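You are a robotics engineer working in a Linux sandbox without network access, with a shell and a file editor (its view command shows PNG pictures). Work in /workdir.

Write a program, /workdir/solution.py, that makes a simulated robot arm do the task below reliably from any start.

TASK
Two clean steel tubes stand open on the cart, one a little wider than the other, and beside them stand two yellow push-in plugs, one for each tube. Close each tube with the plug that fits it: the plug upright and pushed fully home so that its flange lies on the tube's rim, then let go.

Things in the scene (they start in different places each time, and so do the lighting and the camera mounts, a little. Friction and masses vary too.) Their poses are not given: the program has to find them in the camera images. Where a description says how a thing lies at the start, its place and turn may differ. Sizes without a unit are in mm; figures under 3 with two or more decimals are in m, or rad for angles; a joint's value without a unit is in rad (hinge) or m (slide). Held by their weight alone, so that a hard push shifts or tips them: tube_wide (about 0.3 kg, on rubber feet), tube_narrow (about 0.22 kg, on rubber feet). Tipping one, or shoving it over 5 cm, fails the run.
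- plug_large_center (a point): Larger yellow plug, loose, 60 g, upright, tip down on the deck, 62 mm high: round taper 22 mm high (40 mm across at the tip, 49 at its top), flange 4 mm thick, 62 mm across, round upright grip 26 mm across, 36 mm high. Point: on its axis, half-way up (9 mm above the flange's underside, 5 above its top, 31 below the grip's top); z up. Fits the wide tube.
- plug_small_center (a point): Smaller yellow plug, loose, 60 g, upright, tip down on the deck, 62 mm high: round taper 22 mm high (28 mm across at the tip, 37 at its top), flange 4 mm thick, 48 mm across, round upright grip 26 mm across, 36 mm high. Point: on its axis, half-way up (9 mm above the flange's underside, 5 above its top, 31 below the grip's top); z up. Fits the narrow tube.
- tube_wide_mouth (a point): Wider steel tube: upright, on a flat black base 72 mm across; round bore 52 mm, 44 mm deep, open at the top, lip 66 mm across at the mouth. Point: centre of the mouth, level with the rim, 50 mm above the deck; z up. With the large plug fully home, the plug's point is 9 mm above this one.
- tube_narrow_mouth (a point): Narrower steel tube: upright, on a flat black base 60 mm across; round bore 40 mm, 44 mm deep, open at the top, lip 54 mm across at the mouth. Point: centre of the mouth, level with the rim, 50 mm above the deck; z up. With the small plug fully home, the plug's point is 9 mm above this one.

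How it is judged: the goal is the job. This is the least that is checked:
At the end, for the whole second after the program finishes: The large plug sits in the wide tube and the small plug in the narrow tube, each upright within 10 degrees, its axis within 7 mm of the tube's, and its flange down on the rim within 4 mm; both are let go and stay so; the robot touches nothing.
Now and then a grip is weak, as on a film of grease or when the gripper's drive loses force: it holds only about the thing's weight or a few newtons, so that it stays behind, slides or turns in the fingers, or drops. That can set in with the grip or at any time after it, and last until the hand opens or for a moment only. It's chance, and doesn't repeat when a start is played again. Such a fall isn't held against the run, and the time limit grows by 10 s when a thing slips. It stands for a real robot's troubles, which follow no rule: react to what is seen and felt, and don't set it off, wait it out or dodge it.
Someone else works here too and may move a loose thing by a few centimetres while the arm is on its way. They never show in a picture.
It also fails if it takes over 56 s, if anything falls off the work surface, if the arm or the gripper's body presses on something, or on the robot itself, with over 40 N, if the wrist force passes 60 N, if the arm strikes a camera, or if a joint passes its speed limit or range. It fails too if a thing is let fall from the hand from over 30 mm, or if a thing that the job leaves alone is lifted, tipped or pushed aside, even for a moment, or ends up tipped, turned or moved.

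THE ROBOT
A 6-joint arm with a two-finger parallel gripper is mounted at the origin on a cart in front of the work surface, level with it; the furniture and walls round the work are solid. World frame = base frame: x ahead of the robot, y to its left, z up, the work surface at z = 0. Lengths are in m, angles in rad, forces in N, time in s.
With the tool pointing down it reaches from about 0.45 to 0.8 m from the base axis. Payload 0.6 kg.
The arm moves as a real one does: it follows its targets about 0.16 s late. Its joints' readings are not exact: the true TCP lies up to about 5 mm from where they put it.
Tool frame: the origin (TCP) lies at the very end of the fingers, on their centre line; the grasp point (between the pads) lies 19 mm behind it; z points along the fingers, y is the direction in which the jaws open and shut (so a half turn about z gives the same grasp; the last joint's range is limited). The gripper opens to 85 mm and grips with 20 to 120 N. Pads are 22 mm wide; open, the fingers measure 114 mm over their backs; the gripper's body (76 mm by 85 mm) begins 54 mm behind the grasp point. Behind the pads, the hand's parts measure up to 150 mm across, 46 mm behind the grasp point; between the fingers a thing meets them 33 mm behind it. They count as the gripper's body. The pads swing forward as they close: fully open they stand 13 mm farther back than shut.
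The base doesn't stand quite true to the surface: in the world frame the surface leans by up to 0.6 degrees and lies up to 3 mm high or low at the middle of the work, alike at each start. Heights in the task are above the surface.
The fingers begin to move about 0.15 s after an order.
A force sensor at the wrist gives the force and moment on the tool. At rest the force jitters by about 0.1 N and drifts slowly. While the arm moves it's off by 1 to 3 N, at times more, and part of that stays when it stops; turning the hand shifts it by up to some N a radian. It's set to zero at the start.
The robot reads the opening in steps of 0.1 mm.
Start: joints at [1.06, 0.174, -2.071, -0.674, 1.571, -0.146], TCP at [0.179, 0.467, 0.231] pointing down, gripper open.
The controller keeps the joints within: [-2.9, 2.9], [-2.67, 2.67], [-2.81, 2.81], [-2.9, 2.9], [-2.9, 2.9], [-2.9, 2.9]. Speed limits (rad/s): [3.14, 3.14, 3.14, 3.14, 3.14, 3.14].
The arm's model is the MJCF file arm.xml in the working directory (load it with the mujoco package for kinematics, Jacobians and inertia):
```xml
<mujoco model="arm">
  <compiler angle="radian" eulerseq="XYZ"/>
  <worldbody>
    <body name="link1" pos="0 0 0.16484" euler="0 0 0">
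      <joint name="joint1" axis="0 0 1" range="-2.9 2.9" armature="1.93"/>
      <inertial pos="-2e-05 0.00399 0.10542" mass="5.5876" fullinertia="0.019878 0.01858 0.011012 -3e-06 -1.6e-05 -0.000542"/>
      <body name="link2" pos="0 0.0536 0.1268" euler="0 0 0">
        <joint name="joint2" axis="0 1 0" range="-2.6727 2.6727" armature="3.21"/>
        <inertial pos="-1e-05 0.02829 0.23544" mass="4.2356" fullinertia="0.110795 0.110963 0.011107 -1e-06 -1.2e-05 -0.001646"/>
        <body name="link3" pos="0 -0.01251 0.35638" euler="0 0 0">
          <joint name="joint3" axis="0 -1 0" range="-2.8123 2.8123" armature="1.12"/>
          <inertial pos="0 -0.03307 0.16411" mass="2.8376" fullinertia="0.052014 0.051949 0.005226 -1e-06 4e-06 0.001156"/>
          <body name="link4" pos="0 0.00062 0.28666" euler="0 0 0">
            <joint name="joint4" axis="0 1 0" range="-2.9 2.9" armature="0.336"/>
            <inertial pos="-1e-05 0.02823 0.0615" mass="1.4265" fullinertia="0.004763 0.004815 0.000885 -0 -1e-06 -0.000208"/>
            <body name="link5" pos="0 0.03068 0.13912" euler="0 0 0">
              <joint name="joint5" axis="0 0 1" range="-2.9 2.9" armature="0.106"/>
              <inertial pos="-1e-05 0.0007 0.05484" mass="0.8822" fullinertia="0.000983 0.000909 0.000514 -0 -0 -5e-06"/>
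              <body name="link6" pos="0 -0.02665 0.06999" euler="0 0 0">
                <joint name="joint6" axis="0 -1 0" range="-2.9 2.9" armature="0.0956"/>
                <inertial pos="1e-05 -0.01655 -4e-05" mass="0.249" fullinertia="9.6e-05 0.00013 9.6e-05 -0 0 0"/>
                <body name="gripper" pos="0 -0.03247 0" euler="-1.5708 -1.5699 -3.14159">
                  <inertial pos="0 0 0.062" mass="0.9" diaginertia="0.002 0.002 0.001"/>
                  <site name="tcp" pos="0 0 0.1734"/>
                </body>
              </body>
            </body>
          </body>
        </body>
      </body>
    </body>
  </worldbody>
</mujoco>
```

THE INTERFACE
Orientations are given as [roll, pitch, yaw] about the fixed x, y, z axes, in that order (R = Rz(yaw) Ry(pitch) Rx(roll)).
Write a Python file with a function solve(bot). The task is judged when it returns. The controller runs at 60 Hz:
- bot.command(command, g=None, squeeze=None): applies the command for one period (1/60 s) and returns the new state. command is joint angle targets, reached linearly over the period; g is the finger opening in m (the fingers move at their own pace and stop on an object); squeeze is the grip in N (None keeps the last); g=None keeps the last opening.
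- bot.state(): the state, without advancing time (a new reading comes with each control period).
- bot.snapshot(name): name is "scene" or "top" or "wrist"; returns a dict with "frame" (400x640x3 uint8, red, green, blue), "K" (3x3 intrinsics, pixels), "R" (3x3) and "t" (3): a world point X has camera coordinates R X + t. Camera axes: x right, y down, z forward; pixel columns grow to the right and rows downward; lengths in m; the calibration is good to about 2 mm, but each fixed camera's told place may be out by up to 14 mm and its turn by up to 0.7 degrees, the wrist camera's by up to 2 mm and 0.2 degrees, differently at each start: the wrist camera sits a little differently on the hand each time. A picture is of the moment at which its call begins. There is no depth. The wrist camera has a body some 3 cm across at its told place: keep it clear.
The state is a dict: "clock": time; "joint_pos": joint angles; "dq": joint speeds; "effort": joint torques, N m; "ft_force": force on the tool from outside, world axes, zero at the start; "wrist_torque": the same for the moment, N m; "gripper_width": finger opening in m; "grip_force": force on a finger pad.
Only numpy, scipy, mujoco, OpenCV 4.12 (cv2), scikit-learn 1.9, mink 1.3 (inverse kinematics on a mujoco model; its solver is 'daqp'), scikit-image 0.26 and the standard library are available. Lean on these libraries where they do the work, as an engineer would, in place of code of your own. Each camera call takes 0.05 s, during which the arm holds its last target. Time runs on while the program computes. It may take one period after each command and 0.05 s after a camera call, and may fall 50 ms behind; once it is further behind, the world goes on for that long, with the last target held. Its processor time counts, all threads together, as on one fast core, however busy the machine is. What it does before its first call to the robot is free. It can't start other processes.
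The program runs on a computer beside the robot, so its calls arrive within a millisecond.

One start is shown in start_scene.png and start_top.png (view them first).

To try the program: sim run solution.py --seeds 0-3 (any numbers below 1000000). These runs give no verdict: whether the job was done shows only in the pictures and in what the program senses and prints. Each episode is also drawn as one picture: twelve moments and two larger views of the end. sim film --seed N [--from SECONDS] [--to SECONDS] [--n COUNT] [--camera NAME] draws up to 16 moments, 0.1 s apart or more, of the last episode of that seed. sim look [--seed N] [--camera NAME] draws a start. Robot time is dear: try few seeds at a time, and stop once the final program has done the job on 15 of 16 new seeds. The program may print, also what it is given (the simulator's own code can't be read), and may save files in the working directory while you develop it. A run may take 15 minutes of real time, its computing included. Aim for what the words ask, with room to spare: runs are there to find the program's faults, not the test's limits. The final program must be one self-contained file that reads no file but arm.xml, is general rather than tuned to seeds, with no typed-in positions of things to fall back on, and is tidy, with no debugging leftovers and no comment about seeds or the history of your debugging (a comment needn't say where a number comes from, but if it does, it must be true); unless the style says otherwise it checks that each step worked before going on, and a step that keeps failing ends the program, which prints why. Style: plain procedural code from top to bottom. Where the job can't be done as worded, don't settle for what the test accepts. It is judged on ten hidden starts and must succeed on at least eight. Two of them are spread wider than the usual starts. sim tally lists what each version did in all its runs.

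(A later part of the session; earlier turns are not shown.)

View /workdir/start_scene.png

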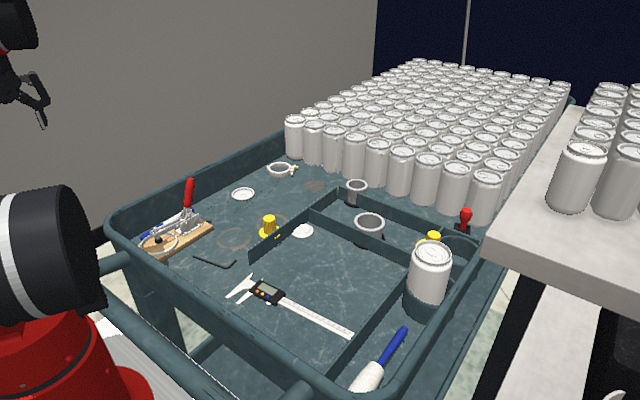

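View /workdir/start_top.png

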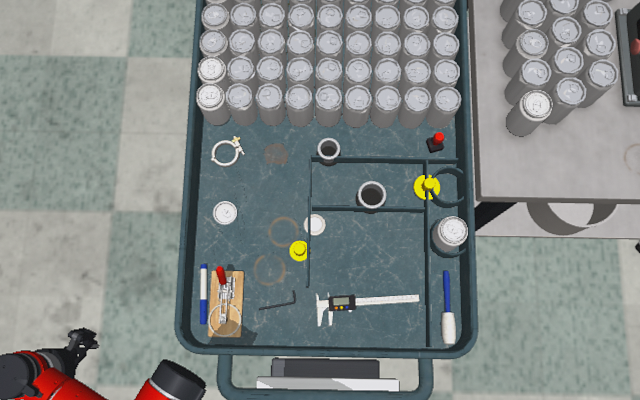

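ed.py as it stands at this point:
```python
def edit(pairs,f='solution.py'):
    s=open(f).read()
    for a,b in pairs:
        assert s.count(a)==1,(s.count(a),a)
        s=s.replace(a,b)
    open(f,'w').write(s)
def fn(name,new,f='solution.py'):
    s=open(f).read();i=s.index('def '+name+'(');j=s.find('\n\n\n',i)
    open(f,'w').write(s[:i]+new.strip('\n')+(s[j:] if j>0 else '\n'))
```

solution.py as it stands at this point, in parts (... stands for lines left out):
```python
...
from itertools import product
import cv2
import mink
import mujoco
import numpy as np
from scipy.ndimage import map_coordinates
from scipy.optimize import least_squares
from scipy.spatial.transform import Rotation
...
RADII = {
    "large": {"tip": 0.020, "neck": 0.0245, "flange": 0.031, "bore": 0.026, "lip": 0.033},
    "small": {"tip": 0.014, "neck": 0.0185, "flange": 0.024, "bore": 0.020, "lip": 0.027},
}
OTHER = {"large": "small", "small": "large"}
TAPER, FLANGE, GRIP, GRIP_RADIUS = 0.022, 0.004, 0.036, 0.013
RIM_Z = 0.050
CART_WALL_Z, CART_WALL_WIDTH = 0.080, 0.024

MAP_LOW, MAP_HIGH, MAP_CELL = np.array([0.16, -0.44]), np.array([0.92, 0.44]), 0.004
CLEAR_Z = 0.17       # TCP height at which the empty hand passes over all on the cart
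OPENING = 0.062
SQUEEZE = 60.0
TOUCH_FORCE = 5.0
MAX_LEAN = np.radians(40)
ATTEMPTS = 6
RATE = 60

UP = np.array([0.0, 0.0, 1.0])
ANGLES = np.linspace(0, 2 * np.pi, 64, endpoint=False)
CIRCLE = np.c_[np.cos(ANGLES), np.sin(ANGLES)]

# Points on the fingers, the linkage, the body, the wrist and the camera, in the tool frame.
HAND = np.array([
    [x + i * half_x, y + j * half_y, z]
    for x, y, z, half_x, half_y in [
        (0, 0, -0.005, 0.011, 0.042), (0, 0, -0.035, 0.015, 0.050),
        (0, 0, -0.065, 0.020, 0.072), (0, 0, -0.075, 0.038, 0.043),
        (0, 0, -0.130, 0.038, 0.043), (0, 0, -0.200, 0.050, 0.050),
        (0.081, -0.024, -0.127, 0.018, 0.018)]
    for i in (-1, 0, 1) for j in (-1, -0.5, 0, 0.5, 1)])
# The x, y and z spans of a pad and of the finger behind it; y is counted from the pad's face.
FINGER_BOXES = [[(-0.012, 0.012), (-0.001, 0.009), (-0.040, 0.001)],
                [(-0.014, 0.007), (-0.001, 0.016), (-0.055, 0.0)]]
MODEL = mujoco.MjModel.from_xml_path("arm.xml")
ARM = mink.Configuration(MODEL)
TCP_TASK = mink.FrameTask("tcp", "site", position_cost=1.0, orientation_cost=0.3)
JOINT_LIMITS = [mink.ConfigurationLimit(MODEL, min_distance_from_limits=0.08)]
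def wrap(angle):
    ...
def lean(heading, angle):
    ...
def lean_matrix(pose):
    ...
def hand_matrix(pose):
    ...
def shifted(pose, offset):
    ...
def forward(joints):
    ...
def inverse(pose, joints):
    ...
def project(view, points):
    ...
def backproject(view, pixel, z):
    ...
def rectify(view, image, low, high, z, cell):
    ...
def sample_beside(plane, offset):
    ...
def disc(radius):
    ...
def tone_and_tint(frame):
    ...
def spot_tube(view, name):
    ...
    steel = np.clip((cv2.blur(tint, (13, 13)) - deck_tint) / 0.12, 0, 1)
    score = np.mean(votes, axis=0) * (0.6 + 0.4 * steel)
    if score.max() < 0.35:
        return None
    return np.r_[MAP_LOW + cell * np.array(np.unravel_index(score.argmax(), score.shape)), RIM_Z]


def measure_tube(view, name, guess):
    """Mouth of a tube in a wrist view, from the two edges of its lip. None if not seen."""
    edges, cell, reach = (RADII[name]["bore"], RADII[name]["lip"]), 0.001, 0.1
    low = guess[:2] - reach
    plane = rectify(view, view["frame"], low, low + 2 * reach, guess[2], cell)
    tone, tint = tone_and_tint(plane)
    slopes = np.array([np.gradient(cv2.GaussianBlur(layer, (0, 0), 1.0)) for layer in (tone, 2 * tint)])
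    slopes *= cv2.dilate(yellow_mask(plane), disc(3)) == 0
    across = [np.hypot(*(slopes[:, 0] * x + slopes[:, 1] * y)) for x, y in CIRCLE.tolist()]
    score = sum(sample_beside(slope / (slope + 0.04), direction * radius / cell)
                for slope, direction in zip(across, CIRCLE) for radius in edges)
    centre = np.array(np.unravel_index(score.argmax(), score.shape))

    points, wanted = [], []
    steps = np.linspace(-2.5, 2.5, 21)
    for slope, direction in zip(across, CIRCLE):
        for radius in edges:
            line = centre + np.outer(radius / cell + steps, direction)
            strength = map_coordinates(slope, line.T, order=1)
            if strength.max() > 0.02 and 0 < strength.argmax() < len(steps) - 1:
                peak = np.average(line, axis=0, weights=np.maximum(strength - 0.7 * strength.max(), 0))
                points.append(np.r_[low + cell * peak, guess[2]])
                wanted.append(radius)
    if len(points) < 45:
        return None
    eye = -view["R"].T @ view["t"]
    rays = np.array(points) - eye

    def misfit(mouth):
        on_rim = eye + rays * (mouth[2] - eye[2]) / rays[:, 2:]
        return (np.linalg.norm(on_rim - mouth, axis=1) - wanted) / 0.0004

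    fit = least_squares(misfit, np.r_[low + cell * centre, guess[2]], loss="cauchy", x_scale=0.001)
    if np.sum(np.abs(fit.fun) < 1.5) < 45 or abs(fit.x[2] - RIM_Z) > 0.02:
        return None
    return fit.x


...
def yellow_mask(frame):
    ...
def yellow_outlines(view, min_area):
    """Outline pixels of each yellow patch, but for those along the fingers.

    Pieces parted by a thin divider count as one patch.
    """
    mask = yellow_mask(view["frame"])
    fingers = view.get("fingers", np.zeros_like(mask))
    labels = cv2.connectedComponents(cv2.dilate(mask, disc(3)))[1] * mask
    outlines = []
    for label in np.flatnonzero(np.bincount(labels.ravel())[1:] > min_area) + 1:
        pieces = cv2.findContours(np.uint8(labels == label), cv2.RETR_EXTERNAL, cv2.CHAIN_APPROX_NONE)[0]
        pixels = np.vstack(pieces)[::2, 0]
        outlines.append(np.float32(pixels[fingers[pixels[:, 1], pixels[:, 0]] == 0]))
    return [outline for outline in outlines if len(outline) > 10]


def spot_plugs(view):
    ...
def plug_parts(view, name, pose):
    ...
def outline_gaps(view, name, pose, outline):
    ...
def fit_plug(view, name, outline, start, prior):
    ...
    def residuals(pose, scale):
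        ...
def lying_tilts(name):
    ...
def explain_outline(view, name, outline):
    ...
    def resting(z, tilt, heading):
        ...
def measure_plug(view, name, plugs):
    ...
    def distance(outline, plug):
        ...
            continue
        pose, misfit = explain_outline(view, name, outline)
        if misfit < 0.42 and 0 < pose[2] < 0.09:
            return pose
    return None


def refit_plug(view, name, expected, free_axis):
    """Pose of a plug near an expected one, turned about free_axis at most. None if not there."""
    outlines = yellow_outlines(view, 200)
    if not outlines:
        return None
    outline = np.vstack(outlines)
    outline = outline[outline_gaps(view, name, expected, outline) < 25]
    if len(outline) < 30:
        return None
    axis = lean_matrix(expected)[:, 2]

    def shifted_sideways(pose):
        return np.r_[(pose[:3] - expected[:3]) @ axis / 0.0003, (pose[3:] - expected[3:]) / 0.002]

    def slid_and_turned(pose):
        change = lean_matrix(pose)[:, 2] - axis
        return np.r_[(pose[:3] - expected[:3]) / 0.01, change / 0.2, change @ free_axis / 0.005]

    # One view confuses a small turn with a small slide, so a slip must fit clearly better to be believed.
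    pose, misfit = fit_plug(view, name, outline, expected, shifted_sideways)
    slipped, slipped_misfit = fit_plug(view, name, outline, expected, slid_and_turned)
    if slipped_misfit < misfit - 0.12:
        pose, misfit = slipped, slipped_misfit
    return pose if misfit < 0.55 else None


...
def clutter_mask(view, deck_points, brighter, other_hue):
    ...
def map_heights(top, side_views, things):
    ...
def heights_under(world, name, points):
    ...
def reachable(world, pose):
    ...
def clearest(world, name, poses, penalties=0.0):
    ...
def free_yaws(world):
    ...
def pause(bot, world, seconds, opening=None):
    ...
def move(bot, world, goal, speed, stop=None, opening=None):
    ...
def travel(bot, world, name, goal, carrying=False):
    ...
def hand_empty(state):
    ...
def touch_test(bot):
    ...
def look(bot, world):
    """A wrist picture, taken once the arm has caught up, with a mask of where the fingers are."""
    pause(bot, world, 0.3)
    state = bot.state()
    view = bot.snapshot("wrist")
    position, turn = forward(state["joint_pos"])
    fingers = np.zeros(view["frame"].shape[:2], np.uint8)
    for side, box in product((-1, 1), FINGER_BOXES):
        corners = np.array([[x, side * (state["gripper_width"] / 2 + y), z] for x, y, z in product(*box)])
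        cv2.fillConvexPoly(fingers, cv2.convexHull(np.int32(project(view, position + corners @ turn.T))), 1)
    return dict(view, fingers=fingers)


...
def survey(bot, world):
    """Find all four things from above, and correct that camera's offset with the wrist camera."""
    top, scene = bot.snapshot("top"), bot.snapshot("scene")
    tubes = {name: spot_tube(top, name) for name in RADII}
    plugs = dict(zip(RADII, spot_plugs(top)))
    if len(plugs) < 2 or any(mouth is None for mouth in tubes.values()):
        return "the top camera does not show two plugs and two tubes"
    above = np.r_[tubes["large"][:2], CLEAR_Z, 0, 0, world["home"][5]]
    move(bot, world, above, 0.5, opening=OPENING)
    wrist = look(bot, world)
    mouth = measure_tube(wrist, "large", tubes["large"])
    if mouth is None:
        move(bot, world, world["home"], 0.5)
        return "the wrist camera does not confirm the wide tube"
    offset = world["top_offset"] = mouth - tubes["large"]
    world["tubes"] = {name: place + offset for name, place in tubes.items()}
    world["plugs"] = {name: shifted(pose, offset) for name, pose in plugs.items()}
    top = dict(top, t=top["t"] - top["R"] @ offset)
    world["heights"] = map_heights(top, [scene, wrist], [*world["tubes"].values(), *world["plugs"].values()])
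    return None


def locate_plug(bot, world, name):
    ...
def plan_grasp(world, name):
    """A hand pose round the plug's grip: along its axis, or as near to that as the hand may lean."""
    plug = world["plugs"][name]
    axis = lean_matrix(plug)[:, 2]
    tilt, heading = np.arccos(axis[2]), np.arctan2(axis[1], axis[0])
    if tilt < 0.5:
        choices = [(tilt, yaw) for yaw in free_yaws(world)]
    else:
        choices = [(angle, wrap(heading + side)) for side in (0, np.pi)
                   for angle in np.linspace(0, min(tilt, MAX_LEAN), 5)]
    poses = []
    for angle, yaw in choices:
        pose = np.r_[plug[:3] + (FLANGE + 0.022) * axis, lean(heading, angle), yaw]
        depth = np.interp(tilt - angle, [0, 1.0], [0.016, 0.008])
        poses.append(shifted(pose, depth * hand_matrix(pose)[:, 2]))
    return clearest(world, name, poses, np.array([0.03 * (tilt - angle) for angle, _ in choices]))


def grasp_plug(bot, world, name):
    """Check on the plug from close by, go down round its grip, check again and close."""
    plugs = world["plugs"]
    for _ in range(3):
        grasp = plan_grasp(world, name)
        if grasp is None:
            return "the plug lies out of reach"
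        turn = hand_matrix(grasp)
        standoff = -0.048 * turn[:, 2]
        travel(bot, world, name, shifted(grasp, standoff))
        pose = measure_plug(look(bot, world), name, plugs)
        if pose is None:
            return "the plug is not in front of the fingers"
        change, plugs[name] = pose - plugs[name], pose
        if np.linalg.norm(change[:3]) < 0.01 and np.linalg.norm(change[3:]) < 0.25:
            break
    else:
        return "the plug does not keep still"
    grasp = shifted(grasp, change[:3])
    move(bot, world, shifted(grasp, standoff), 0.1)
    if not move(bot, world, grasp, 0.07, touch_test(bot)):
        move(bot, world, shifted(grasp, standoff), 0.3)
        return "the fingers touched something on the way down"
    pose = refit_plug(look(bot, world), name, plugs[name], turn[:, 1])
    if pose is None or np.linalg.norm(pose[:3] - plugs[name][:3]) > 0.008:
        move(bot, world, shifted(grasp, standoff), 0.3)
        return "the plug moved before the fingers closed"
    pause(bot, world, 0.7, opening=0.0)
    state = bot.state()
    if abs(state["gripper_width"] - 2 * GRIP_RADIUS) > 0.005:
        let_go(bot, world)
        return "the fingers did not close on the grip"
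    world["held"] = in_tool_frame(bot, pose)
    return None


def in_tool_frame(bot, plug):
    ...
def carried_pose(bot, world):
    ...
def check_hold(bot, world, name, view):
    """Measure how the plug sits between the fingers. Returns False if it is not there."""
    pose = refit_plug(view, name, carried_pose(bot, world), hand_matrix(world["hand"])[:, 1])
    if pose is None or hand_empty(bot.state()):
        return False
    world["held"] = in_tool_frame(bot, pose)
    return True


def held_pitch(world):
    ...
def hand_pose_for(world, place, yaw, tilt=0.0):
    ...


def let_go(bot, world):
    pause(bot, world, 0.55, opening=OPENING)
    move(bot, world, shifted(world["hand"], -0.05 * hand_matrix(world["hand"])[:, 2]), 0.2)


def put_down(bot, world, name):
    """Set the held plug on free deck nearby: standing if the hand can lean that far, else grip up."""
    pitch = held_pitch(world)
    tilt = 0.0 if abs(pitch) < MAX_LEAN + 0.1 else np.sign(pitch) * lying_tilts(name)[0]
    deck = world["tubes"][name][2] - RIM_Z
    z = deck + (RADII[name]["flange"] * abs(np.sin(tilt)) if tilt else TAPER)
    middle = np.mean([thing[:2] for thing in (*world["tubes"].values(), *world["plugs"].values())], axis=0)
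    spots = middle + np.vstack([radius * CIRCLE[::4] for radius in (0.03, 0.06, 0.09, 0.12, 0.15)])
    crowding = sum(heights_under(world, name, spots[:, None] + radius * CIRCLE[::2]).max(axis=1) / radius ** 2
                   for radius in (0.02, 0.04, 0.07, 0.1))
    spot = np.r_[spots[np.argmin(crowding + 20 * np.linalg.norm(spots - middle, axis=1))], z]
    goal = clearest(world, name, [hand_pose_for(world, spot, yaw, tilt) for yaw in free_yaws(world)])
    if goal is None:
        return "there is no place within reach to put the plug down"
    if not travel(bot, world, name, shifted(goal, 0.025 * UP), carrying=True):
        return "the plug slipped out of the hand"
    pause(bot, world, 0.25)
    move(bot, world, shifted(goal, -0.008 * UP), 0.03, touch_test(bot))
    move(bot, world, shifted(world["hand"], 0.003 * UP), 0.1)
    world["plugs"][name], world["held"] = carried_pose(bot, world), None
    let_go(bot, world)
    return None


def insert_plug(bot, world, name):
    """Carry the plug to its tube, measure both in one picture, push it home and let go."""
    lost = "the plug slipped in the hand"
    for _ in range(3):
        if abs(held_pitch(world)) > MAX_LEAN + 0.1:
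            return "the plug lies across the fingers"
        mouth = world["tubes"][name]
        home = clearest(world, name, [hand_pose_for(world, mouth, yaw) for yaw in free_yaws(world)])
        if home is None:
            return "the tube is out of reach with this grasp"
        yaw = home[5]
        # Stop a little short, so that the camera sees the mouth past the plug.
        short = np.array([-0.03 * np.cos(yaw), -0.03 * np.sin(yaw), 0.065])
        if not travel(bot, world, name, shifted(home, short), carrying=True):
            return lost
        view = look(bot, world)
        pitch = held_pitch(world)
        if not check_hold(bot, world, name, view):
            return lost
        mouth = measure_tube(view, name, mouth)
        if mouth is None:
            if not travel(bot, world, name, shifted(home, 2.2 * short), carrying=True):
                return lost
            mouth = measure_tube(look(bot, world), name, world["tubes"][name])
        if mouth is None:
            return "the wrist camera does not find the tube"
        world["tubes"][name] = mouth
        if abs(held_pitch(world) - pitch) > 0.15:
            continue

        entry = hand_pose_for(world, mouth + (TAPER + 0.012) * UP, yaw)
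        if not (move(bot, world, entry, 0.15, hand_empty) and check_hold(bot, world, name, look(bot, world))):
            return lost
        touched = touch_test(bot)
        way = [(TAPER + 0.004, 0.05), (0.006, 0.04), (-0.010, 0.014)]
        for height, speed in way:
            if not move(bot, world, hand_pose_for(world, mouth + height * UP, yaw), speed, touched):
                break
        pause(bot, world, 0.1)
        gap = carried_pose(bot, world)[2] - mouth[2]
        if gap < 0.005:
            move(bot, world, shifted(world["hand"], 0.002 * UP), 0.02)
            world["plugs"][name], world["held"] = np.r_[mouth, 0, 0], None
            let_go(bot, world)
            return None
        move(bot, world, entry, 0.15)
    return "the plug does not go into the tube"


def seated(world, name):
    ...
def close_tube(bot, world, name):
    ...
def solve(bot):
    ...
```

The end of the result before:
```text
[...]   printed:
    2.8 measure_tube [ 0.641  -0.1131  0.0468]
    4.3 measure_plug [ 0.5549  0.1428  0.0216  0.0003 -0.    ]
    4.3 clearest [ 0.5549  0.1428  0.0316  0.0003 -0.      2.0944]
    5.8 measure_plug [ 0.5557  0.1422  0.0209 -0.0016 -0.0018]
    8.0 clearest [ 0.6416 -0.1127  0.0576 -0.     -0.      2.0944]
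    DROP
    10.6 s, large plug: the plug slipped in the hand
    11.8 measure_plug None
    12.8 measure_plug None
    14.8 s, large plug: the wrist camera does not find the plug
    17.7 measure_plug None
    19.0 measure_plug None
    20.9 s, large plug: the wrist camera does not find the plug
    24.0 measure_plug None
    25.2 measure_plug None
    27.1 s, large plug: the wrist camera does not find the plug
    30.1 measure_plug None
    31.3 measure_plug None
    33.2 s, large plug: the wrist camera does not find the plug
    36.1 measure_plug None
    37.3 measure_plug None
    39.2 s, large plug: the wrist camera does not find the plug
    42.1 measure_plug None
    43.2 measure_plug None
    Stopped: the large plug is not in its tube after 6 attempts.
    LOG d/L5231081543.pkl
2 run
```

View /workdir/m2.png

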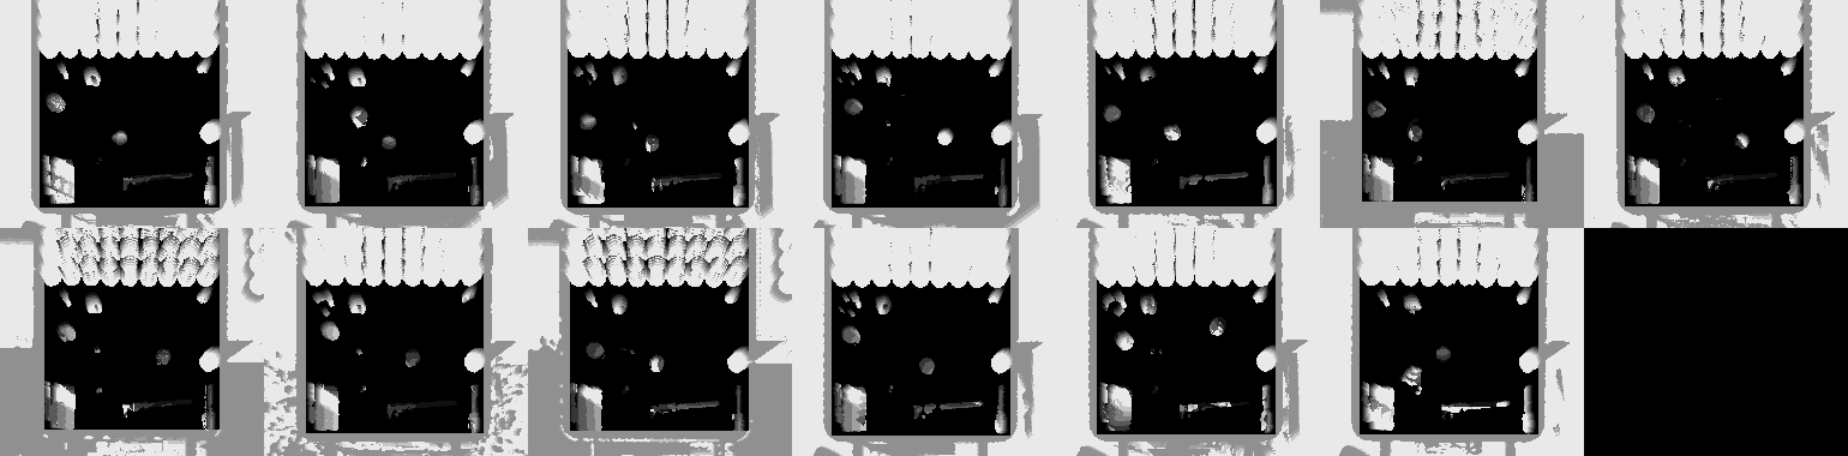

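```bash
cd /workdir; cat > t3.py <<'E'
from solution import *
import pickle
np.set_printoptions(precision=3,suppress=True,linewidth=200)
I=[]
for f,t0,t1 in[('d/L5124733069.pkl',26,39.5),('d/L5144478233.pkl',21,25),('d/L5231081543.pkl',11,18)]:
  for n,t,v,name,a,r in pickle.load(open(f,'rb'))[0]:
    if n=='measure_plug' and t0<t<t1:
        i=v['frame'][...,::-1].copy()
        for o in yellow_outlines(v,500):
            p,m=explain_outline(v,name,o);print(round(t,1),o.mean(0),p,round(m,2))
            for q in plug_parts(v,name,p):cv2.polylines(i,[cv2.convexHull(np.int32(q*16))],True,(0,0,255),1,16,4)
            for q in o.astype(int):i[q[1],q[0]]=(255,0,0)
        I.append(i[:,80:560])
while len(I)%4:I.append(0*I[0])
cv2.imwrite('m.png',np.vstack([np.hstack(I[k:k+4]) for k in range(0,len(I),4)]))
E
python t3.py
```

View /workdir/m.png

```text
26.2 [564.582 163.035] [ 0.565 -0.13   0.082 -0.226  0.215] 0.57
26.2 [458.794 174.324] [ 0.559 -0.086  0.02   0.982  0.586] 0.19
27.3 [432.769 186.154] [ 0.568 -0.14   0.096  0.957 -2.183] 0.35
27.3 [352.076 194.391] [ 0.558 -0.085  0.018  0.992  0.57 ] 0.23
28.6 [399.316 218.848] [ 0.566 -0.147  0.091  0.368  0.512] 0.66
29.6 [380.95  168.771] [ 0.576 -0.141  0.128 -1.571  0.533] 0.59
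30.6 [355.493 146.44 ] [ 0.576 -0.138  0.182 -1.414  0.608] 0.61
36.0 [342.16  163.947] [ 0.56  -0.085  0.021  0.986  0.58 ] 0.23
36.0 [348.856 243.548] [ 0.55  -0.124  0.097  2.35  -0.256] 0.33
37.9 [326.374 229.596] [ 0.558 -0.103  0.039  0.861 -1.656] 0.76
39.1 [327.814 232.712] [ 0.521 -0.07   0.155  1.152  0.108] 0.59
21.4 [351.849 230.215] [ 0.605  0.073  0.021 -1.786 -0.541] 0.22
21.4 [493.85 282.5 ] [ 0.514 -0.031  0.022  0.923 -1.624] 0.22
24.2 [503.154  88.087] [ 0.543  0.007  0.072 -1.074 -0.024] 0.54
24.2 [353.489 204.13 ] [ 0.606  0.074  0.021 -1.781 -0.56 ] 0.19
11.8 [325.626 173.425] [ 0.577  0.028  0.108 -1.504 -1.016] 0.61
12.8 [323.036 149.783] [ 0.586 -0.001  0.051  0.    -0.   ] 0.63
17.7 [339.493 198.811] [ 0.591  0.047  0.117 -1.735  0.665] 0.66
```

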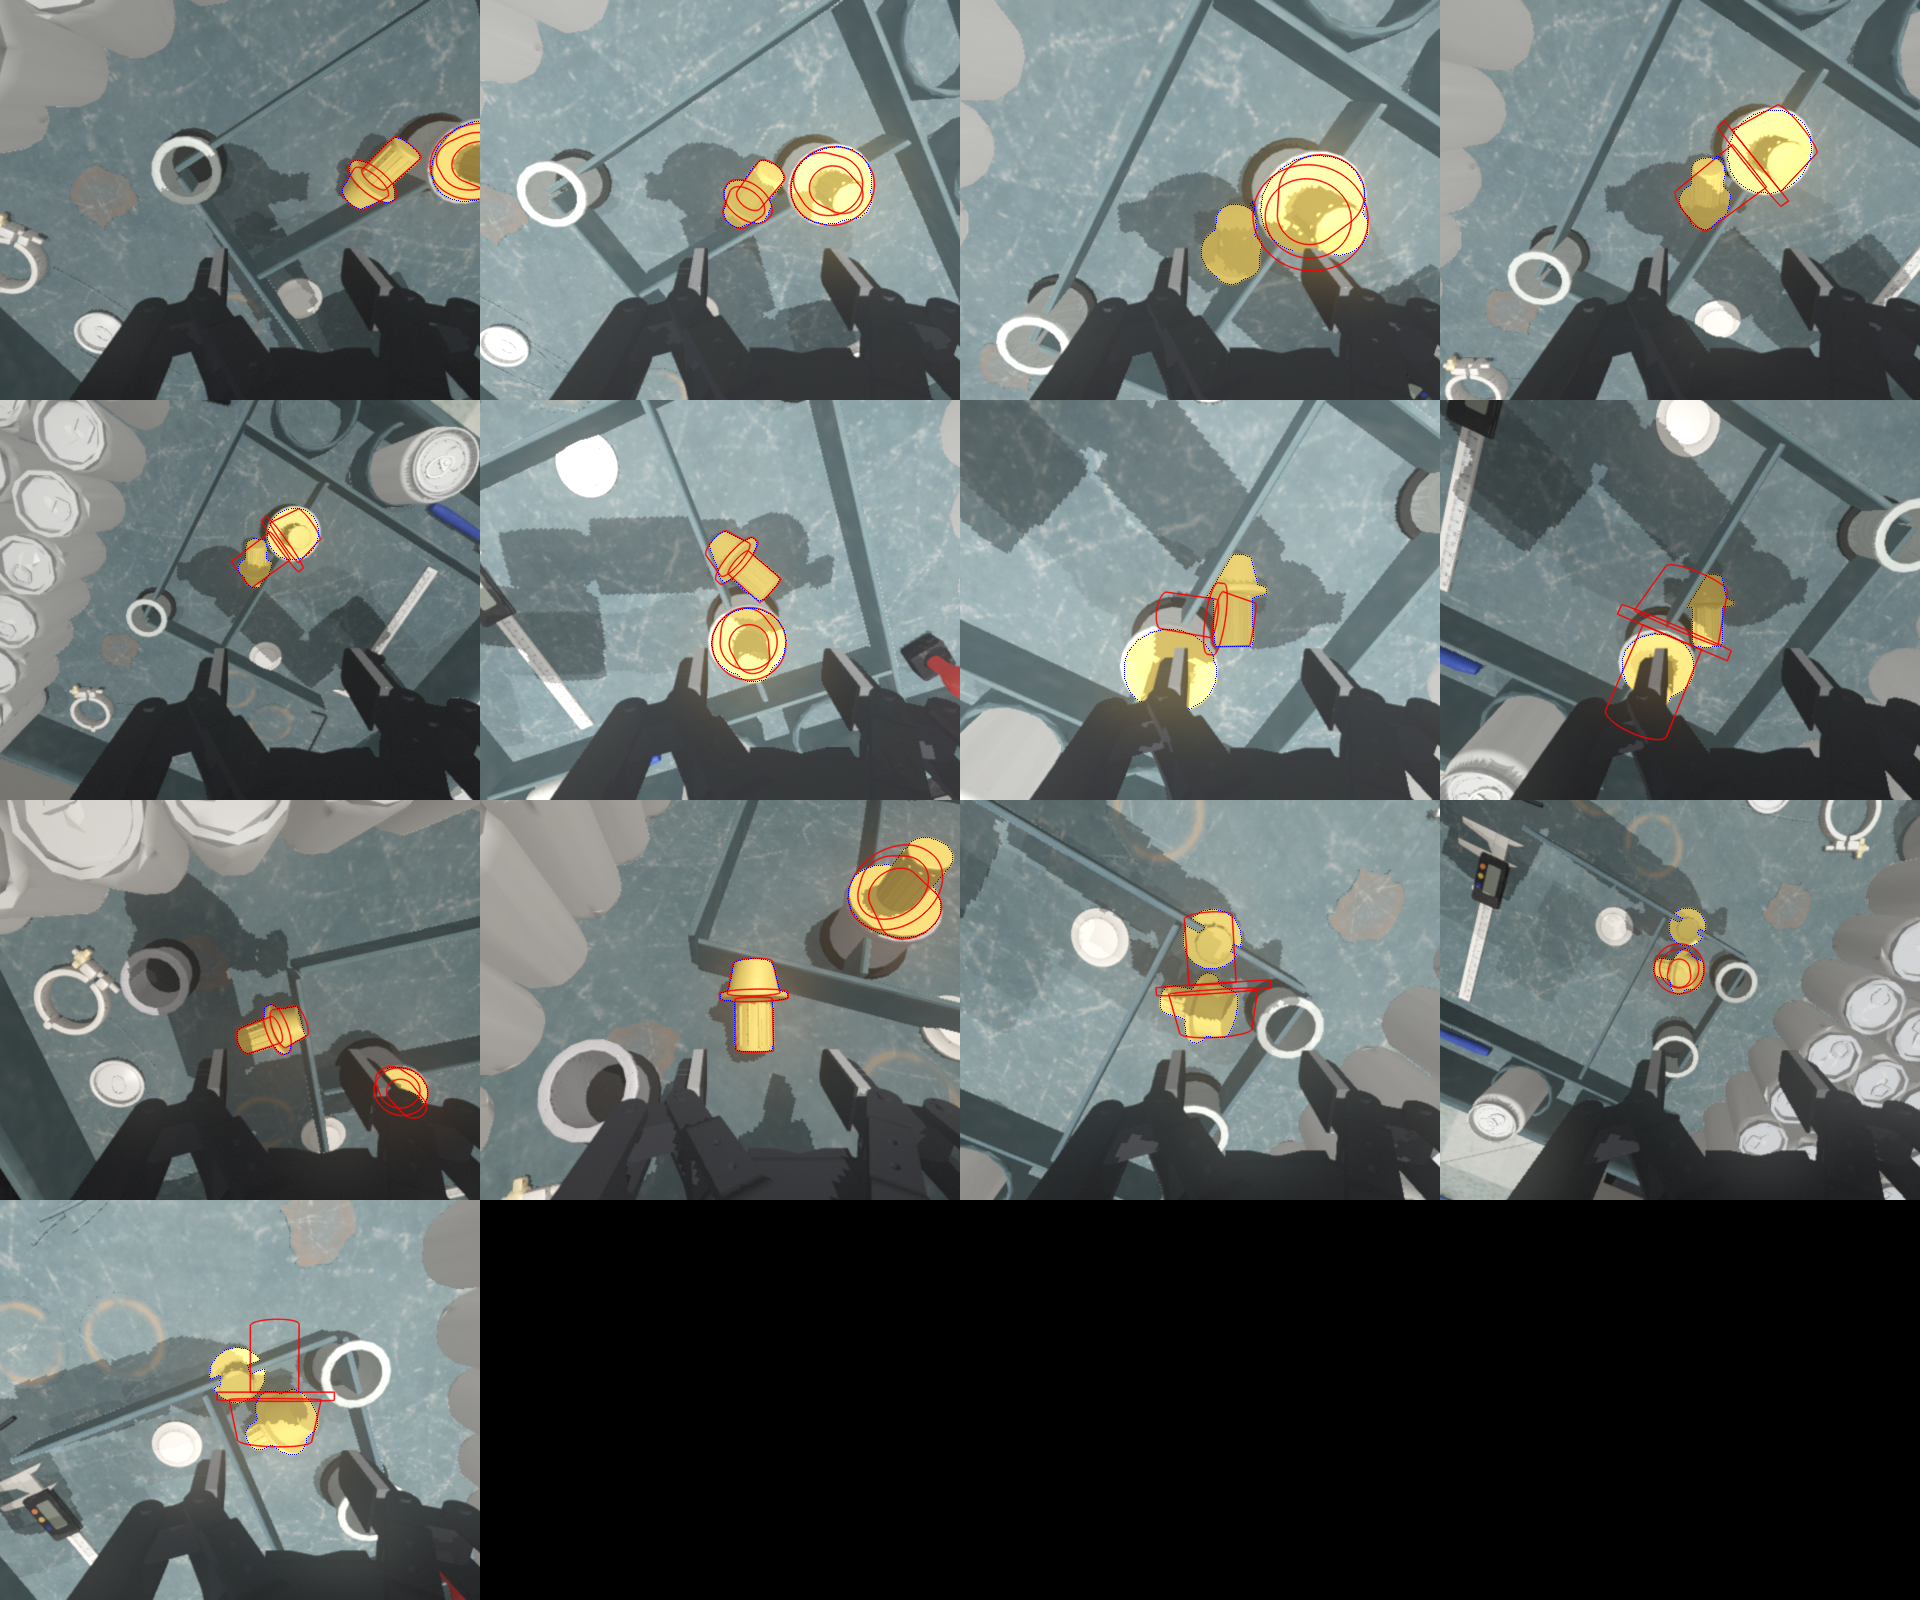

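```bash
cd /workdir; python - <<'E'
from ed import *
fn('measure_plug','''
def outline_near(view, name, pose, pixels):
    """The yellow outline points inside a plug's silhouette or up to some pixels beyond it."""
    outline = np.vstack([np.empty((0, 2)), *yellow_outlines(view, 200)])
    return outline[outline_gaps(view, name, pose, outline) < pixels]


def paint_out(view, name, known):
    """The view without a plug whose pose is roughly known, so that it cannot merge with the other."""
    if (view["R"] @ known[:3] + view["t"])[2] < 0.07:
        return view
    outline = outline_near(view, name, known, 8)
    if len(outline) < 15:
        return view
    pose, _ = fit_plug(view, name, outline, known, lambda pose: (pose - known) / 0.002)
    cover = np.zeros_like(view["hidden"])
    for part in plug_parts(view, name, pose):
        cv2.fillConvexPoly(cover, cv2.convexHull(np.int32(part)), 1)
    return dict(view, frame=view["frame"] * (1 - cv2.dilate(cover, disc(3)))[..., None],
                hidden=view["hidden"] | cv2.dilate(cover, disc(5)))


def measure_plug(view, name, plugs):
    """Pose of a plug that is not in the hand, from a wrist view. None if not seen."""
    def distance(outline, plug):
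        return np.linalg.norm(backproject(view, outline.mean(axis=0), plug[2]) - plug[:3])

    other = plugs[OTHER[name]]
    view = paint_out(view, OTHER[name], other)
    for outline in sorted(yellow_outlines(view, 500), key=lambda o: distance(o, plugs[name])):
        if distance(outline, other) < min(0.045, distance(outline, plugs[name])):
            continue
        pose, misfit = explain_outline(view, name, outline)
        if misfit < 0.42 and 0 < pose[2] < 0.09:
            return pose
    return None
''')
fn('refit_plug','''
def refit_plug(view, name, expected, jaw_axis):
    """Pose of a plug between the fingers, where it may slide or turn about jaw_axis. None if gone."""
    outline = outline_near(view, name, expected, 25)
    if len(outline) < 30:
        return None
    axis = lean_matrix(expected)[:, 2]

    def shifted_sideways(pose):
        return np.r_[(pose[:3] - expected[:3]) @ axis / 0.0003, (pose[3:] - expected[3:]) / 0.002]

    def slid_and_turned(pose):
        shift, turn = pose[:3] - expected[:3], lean_matrix(pose)[:, 2] - axis
        return np.r_[shift / 0.02, shift @ jaw_axis / 0.002, turn / 0.2, turn @ jaw_axis / 0.005]

    # One view confuses a small turn with a small slide, so a slip must fit clearly better to be believed.
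    pose, misfit = fit_plug(view, name, outline, expected, shifted_sideways)
    if misfit > 0.18:
        slipped = min((fit_plug(view, name, outline, shifted(expected, -slide * axis), slid_and_turned)
                       for slide in (0, 0.012, 0.024)), key=lambda fit: fit[1])
        if slipped[1] < misfit - 0.1:
            pose, misfit = slipped
    return pose if misfit < 0.5 else None
''')
fn('clearest','''
def crowding(world, name, poses):
    """For each hand pose, how far the hand reaches into the margin round the things on the cart."""
    points = np.array([pose[:3] + HAND @ hand_matrix(pose).T for pose in poses])
    overlap = np.maximum(1.25 * heights_under(world, name, points) - points[..., 2], 0)
    return overlap.max(axis=1) + 5 * overlap.mean(axis=1)


def clearest(world, name, poses, penalties=0.0):
    """The reachable hand pose that keeps best clear of things and needs little turning."""
    poses = np.array(poses)
    cost = crowding(world, name, poses) + 0.005 * np.abs(poses[:, 5] - world["hand"][5]) + penalties
    return next((pose for pose in poses[np.argsort(cost)] if reachable(world, pose)), None)
''')
fn('put_down','''
def put_down(bot, world, name):
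    """Set the held plug on free deck for a new grasp: standing if the hand can lean that far, else grip up."""
    pitch = held_pitch(world)
    tilt = 0.0 if abs(pitch) < MAX_LEAN else np.sign(pitch) * lying_tilts(name)[0]
    deck = world["tubes"][name][2] - RIM_Z
    z = deck + (RADII[name]["flange"] * abs(np.sin(tilt)) if tilt else TAPER)
    middle = np.mean([thing[:2] for thing in (*world["tubes"].values(), *world["plugs"].values())], axis=0)
    spots = middle + np.vstack([radius * CIRCLE[::4] for radius in np.linspace(0.03, 0.18, 6)])
    clutter = heights_under(world, name, spots[:, None] + FOOTPRINT).max(axis=1)
    spots = spots[clutter < clutter.min() + 0.003]
    poses = np.array([hand_pose_for(world, np.r_[spot, z], yaw, tilt)
                      for spot in spots for yaw in free_yaws(world)[::2]])
    next_grasps = [np.r_[pose[:3], lean(pose[5], tilt / 2), pose[5]] for pose in poses]
    detour = np.linalg.norm(poses[:, :2] - world["hand"][:2], axis=1)
    goal = clearest(world, name, poses, crowding(world, name, next_grasps) + 0.02 * detour)
    if goal is None:
        return "there is no place within reach to put the plug down"
    if not travel(bot, world, name, shifted(goal, 0.035 * UP), carrying=True):
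        return "the plug slipped out of the hand"
    pause(bot, world, 0.2)
    move(bot, world, shifted(goal, -0.005 * UP), 0.045, touch_test(bot))
    move(bot, world, shifted(world["hand"], 0.003 * UP), 0.1)
    world["plugs"][name], world["held"] = carried_pose(bot, world), None
    let_go(bot, world)
    return None
''')
edit([('OPENING = 0.062','OPENING = 0.048'),('0.011, 0.042), (0, 0, -0.035, 0.015, 0.050)','0.011, 0.039), (0, 0, -0.035, 0.015, 0.046)'),
('MAX_LEAN = np.radians(40)','MAX_LEAN = np.radians(42)'),('abs(held_pitch(world)) > MAX_LEAN + 0.1','abs(held_pitch(world)) > MAX_LEAN'),
('but for those along the fingers.','but for those where the view is hidden.'),
('fingers = view.get("fingers",','hidden = view.get("hidden",'),('pixels[fingers[','pixels[hidden['),('fingers=fingers','hidden=fingers'),
('''    return clearest(world, name, poses, np.array([0.03 * (tilt - angle) for angle, _ in choices]))''',
'''    # A plug held more than MAX_LEAN across the fingers must be set down and grasped anew.
    across = np.array([tilt - angle for angle, _ in choices])
    return clearest(world, name, poses, 0.03 * across + 0.02 * (across > MAX_LEAN))'''),
('''    pose = refit_plug(view, name, carried_pose''','''    pose = refit_plug(view, name, carried_pose'''),
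('pause(bot, world, 0.7, opening=0.0)','pause(bot, world, 0.6, opening=0.0)'),('pause(bot, world, 0.55, opening','pause(bot, world, 0.45, opening'),
('''        pause(bot, world, 0.1)
        gap''','''        pause(bot, world, 0.1)
        if hand_empty(bot.state()):
            return lost
        gap''')])
E
cat > t3.py <<'E'
from solution import *
import pickle,glob
np.set_printoptions(precision=3,suppress=True,linewidth=200)
k=0
for f in sorted(glob.glob('d/L*.pkl')):
  for n,t,v,name,a,r in pickle.load(open(f,'rb'))[0]:
    if n!='measure_tube':
        if 'fingers' in v:v['hidden']=v['fingers']
        p=globals()[n](v,name,*a);k+=1
        if p is None or r is None or np.linalg.norm(p[:3]-r[:3])>.004:print(f,n,round(t,1),r,p)
print(k)
E
OPENBLAS_NUM_THREADS=1 python t3.py
cat > slide_tail.py <<'E'
_pg=plan_grasp;_it=in_tool_frame;_gp=grasp_plug
def plan_grasp(w,n):
    p=_pg(w,n)
    if n=='large':return shifted(p,.017*UP)
    p[3:5]=lean(p[5],.3);p[2]+=.004;p[:2]-=.004*np.array([np.cos(p[5]),np.sin(p[5])]);return p
def grasp_plug(b,w,n):
    r=_gp(b,w,n)
    if not r:print('TRUE',w['held']);w['held']=(np.array([0,0,.011]),-UP)
    return r
E
mk(){ (cat solution.py log_tail.py; echo "WHICH='$1';TILT=$2"; cat drop_tail.py) > drop.py; }
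mk small 0; sim run drop.py --seeds 13-14 > o.txt; mk large 0.8;  sim run drop.py --seeds 16 >> o.txt; cat solution.py log_tail.py slide_tail.py > drop.py; sim run drop.py --seeds 17 >> o.txt; grep -v -e drawn -e refit o.txt
```

```text
d/L4665489409.pkl refit_plug 8.8 [ 0.617 -0.037  0.118 -0.147  0.051] [ 0.618 -0.039  0.111 -0.009  0.002]
d/L5124733069.pkl measure_plug 28.6 None [ 0.557 -0.085  0.018  0.984  0.582]
d/L5124733069.pkl measure_plug 29.6 None [ 0.558 -0.085  0.018  0.992  0.57 ]
d/L5124733069.pkl measure_plug 30.6 None [ 0.56  -0.085  0.019  0.97   0.607]
d/L5124733069.pkl measure_plug 37.9 None [ 0.559 -0.085  0.02   1.     0.556]
d/L5124733069.pkl measure_plug 39.1 None [ 0.56  -0.084  0.022  0.978  0.597]
d/L5124733069.pkl measure_plug 40.1 None [ 0.561 -0.084  0.022  0.969  0.609]
d/L5124733069.pkl measure_plug 47.2 None [ 0.559 -0.085  0.02   1.001  0.553]
d/L5124733069.pkl measure_plug 48.4 None [ 0.559 -0.084  0.022  0.979  0.594]
d/L5124733069.pkl measure_plug 49.4 None [ 0.561 -0.084  0.022  0.973  0.602]
d/L5231081543.pkl measure_plug 11.8 None [ 0.595 -0.006  0.027  0.847 -1.851]
d/L5231081543.pkl measure_plug 12.8 None [ 0.595 -0.006  0.028  0.863 -1.842]
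d/L5231081543.pkl measure_plug 17.7 None [ 0.594 -0.006  0.027  0.871 -1.839]
d/L5231081543.pkl measure_plug 19.0 None [ 0.595 -0.005  0.028  0.849 -1.849]
d/L5231081543.pkl measure_plug 24.0 None [ 0.594 -0.006  0.027  0.868 -1.841]
d/L5231081543.pkl measure_plug 25.2 None [ 0.595 -0.005  0.029  0.85  -1.849]
d/L5231081543.pkl measure_plug 30.1 None [ 0.594 -0.006  0.027  0.862 -1.843]
d/L5231081543.pkl measure_plug 31.3 None [ 0.595 -0.005  0.028  0.85  -1.848]
d/L5231081543.pkl measure_plug 36.1 None [ 0.594 -0.006  0.027  0.848 -1.85 ]
d/L5231081543.pkl measure_plug 37.3 None [ 0.595 -0.006  0.028  0.857 -1.846]
d/L5231081543.pkl measure_plug 42.1 None [ 0.594 -0.006  0.027  0.868 -1.841]
d/L5231081543.pkl measure_plug 43.2 None [ 0.595 -0.005  0.028  0.853 -1.847]
252
seed 13: stopped at 28.64 s: the program stopped with an error, or used up its computing time (28.64 s, 0.44 s of it while the program computed)
  peaks (forces smoothed over 0.04 s; joint_speed as a share of its limit): {'wrist_N': 13.39, 'joint_speed': 0.58}; upsets: ['plug_large was moved 32 mm at 1.3 s']
  printed:
    Traceback (most recent call last):
      File "/workdir/drop.py", line 777, in solve
        try:_solve(bot)
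            ~~~~~~^^^^^
      File "/workdir/drop.py", line 756, in solve
        problem = problem or close_tube(bot, world, "large") or close_tube(bot, world, "small")
                                                                ~~~~~~~~~~^^^^^^^^^^^^^^^^^^^^^
      File "/workdir/drop.py", line 783, in close_tube
        _cur[0]=name;return _ct(bot,world,name)
                            ~~~^^^^^^^^^^^^^^^^
      File "/workdir/drop.py", line 738, in close_tube
        problem = put_down(bot, world, name)
      File "/workdir/drop.py", line 650, in put_down
        clutter = heights_under(world, name, spots[:, None] + FOOTPRINT).max(axis=1)
                                                              ^^^^^^^^^
    NameError: name 'FOOTPRINT' is not defined
    2.8 measure_tube [ 0.5465 -0.1495  0.0472]
    4.4 measure_plug [ 0.4891  0.1391  0.02   -0.0006  0.0001]
    4.4 clearest [ 0.4891  0.1391  0.03   -0.0006  0.0001  1.8326]
    6.0 measure_plug [ 0.4893  0.1398  0.0203 -0.0006 -0.0008]
    8.2 clearest [ 0.5471 -0.1489  0.0577 -0.     -0.      1.8326]
    11.7 check_hold True (array([-0.0007,  0.0013,  0.0106]), array([ 0.0004, -0.0008, -1.    ])) 0.024453 59
    11.8 measure_tube [ 0.546  -0.1485  0.0476]
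    12.6 check_hold True (array([-0.0007,  0.0012,  0.0107]), array([ 0.0005, -0.0008, -1.    ])) 0.024453 59
    16.4 measure_plug [ 0.5482 -0.1493  0.0465 -0.0013 -0.0007]
    17.3 measure_plug [ 0.4517 -0.1695  0.0196 -0.0013 -0.0008]
    17.3 clearest [ 0.4517 -0.1695  0.0296 -0.0013 -0.0008  1.0472]
    18.7 measure_plug [ 0.4509 -0.1707  0.0185 -0.0011  0.0002]
    20.9 clearest [ 0.6605  0.0356  0.0575  0.      0.     -0.5236]
    DROP
    23.1 s, small plug: the plug slipped in the hand
    24.0 measure_plug [ 0.5566 -0.0012  0.0236 -1.8471  0.2686]
    24.0 clearest [ 0.5594  0.0181  0.0101 -0.7254  0.1055 -1.7152]
    26.5 measure_plug [ 0.5548  0.0012  0.0225 -1.8371  0.3344]
    28.6 s, small plug: the plug lies across the fingers
    LOG d/L6447025501.pkl
seed 14: ran (35.0 s, 0.58 s of it while the program computed)
  peaks (forces smoothed over 0.04 s; joint_speed as a share of its limit): {'wrist_N': 19.74, 'joint_speed': 0.37}
  printed:
    2.4 measure_tube [ 0.5303 -0.0129  0.0465]
    3.5 measure_plug [0.5661 0.1099 0.021  0.0003 0.0002]
    3.5 clearest [0.5661 0.1099 0.031  0.0003 0.0002 1.0472]
    4.5 measure_plug [ 0.5657  0.1091  0.0195 -0.0008  0.0002]
    6.7 clearest [ 0.5311 -0.0124  0.0568 -0.      0.      1.0472]
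    8.5 check_hold True (array([-0.001 ,  0.0006,  0.0108]), array([ 0.0025,  0.0003, -1.    ])) 0.024453 59
    8.6 measure_tube [ 0.5298 -0.0122  0.0481]
    9.4 check_hold True (array([-0.0011,  0.0005,  0.0109]), array([ 0.0027,  0.0004, -1.    ])) 0.024453 59
    13.3 measure_plug [ 0.5314 -0.0121  0.0473 -0.001   0.0007]
    14.4 measure_plug [ 0.5839 -0.164   0.0183 -0.0009 -0.0003]
    14.4 clearest [ 0.5839 -0.164   0.0283 -0.0009 -0.0003  1.0472]
    15.3 measure_plug [ 0.5834 -0.1643  0.0185 -0.0019 -0.0001]
    17.4 clearest [ 0.6785  0.1618  0.0569 -0.     -0.      2.0944]
    DROP
    19.9 s, small plug: the plug slipped in the hand
    21.0 measure_plug [ 0.6381 -0.0071  0.0199 -0.0003  0.    ]
    22.5 measure_plug [ 0.6382 -0.0073  0.0175 -0.0003  0.0002]
    22.5 clearest [ 0.6382 -0.0073  0.0275 -0.0003  0.0002  2.0944]
    23.5 measure_plug [ 0.6385 -0.0073  0.0171 -0.0001 -0.0009]
    25.6 clearest [ 0.6787  0.1614  0.0565 -0.     -0.      2.0944]
    28.4 check_hold True (array([-0.0007,  0.001 ,  0.0101]), array([-0.0006,  0.0001, -1.    ])) 0.024569999999999998 59
    28.4 measure_tube [0.6783 0.1624 0.0467]
    29.3 check_hold True (array([-0.0002,  0.001 ,  0.0099]), array([-0.001,  0.   , -1.   ])) 0.024569999999999998 59
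    33.7 measure_plug [ 0.6804  0.1631  0.0448  0.0002 -0.0007]
    Both plugs were seen seated in their tubes.
    LOG d/L6463532822.pkl
2 run
seed 16: ran (34.7 s, 0.8 s of it while the program computed)
  peaks (forces smoothed over 0.04 s; joint_speed as a share of its limit): {'wrist_N': 10.99, 'joint_speed': 0.74}; upsets: ['plug_large was moved 20 mm at 1.4 s']
  printed:
    2.8 measure_tube [ 0.641  -0.1131  0.0468]
    4.3 measure_plug [0.5549 0.1428 0.0215 0.0004 0.    ]
    4.3 clearest [0.5549 0.1428 0.0315 0.0004 0.     2.0944]
    5.8 measure_plug [ 0.5558  0.1421  0.0206 -0.0007 -0.0017]
    7.9 clearest [ 0.6416 -0.1128  0.0575 -0.     -0.      2.0944]
    DROP
    10.5 s, large plug: the plug slipped in the hand
    11.8 measure_plug [ 0.5973 -0.0237  0.0273  0.8473  0.71  ]
    11.8 clearest [ 0.6083 -0.0369  0.0292  0.4214  0.3531  2.2683]
    13.2 measure_plug [ 0.5967 -0.0242  0.0239  0.8463  0.7106]
    15.4 clearest [ 0.6452 -0.1178  0.0629 -0.4248 -0.356   2.2683]
    17.4 check_hold True (array([ 0.0112, -0.0003,  0.0129]), array([-0.4391, -0.0031, -0.8984])) 0.024219 60
    17.5 measure_tube [ 0.6409 -0.1127  0.0473]
    18.3 check_hold True (array([ 0.0108, -0.0004,  0.0128]), array([-0.4395, -0.0033, -0.8983])) 0.024219 60
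    22.4 measure_plug [ 0.6431 -0.1133  0.0472 -0.0011 -0.0016]
    23.6 measure_plug [ 0.5707  0.0463  0.0193 -0.0001 -0.0007]
    23.6 clearest [ 0.5707  0.0463  0.0293 -0.0001 -0.0007  2.1   ]
    24.7 measure_plug [ 0.5708  0.0459  0.0185 -0.0002 -0.0012]
    26.8 clearest [ 0.6573  0.0165  0.0571 -0.      0.      0.7854]
    29.0 check_hold True (array([-0.0003, -0.0002,  0.0103]), array([-0.0002, -0.0011, -1.    ])) 0.02574 9
    29.0 measure_tube [0.6557 0.0193 0.0468]
    29.8 check_hold True (array([ 0.0008, -0.0004,  0.011 ]), array([ 0.0013, -0.0012, -1.    ])) 0.024453 59
    33.4 measure_plug [ 0.6568  0.0182  0.0452 -0.0011  0.0005]
    Both plugs were seen seated in their tubes.
    LOG d/L6537243963.pkl
1 run
seed 17: ran (26.43 s, 0.72 s of it while the program computed)
  peaks (forces smoothed over 0.04 s; joint_speed as a share of its limit): {'wrist_N': 11.17, 'joint_speed': 0.37}
  printed:
    2.2 measure_tube [0.6546 0.1595 0.0479]
    3.3 measure_plug [ 0.5436  0.1278  0.0214  0.0004 -0.0001]
    3.3 clearest [ 0.5436  0.1278  0.0314  0.0004 -0.0001  1.2051]
    4.0 measure_plug [ 0.5435  0.1277  0.0208 -0.0009 -0.0001]
    TRUE (array([-0.0007, -0.0005,  0.0276]), array([ 0.0029, -0.0001, -1.    ]))
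    6.1 clearest [ 0.6546  0.1595  0.0589 -0.      0.      0.7854]
    8.0 check_hold True (array([-0.0005, -0.0003,  0.026 ]), array([ 0.0402, -0.0013, -0.9992])) 0.0234 59
    8.1 measure_tube [0.6545 0.1594 0.048 ]
    8.8 check_hold True (array([-0.0006, -0.0005,  0.0261]), array([ 0.0406, -0.0015, -0.9992])) 0.0234 59
    12.3 measure_plug [ 0.6564  0.1596  0.0484 -0.0011  0.0006]
    13.9 measure_plug [ 0.5333 -0.0372  0.0197 -0.0009  0.    ]
    13.9 clearest [ 0.5333 -0.0372  0.0297 -0.0009  0.      0.7854]
    15.2 measure_plug [ 0.5325 -0.0373  0.0188  0.0006  0.001 ]
    TRUE (array([ 0.0073, -0.0001,  0.0123]), array([-0.2955,  0.0004, -0.9553]))
    17.3 clearest [ 0.6306 -0.0925  0.0589 -0.      0.      0.7854]
    18.9 check_hold True (array([ 0.007 , -0.0007,  0.0123]), array([-0.297 ,  0.0002, -0.9549])) 0.025506 13
    19.0 measure_tube [ 0.6307 -0.0965  0.0471]
    19.0 clearest [ 0.629  -0.0992  0.0609 -0.2132  0.2132  0.7854]
    19.8 check_hold True (array([ 0.0075, -0.0002,  0.0123]), array([-0.2968,  0.0001, -0.9549])) 0.025506 13
    19.9 measure_tube [ 0.6305 -0.0959  0.047 ]
    20.6 check_hold True (array([ 0.0073, -0.0001,  0.0123]), array([-0.2974,  0.0001, -0.9548])) 0.025506 13
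    25.1 measure_plug [ 0.6295 -0.0952  0.0461 -0.0008  0.001 ]
    Both plugs were seen seated in their tubes.
    LOG d/L6609830656.pkl
1 run
```

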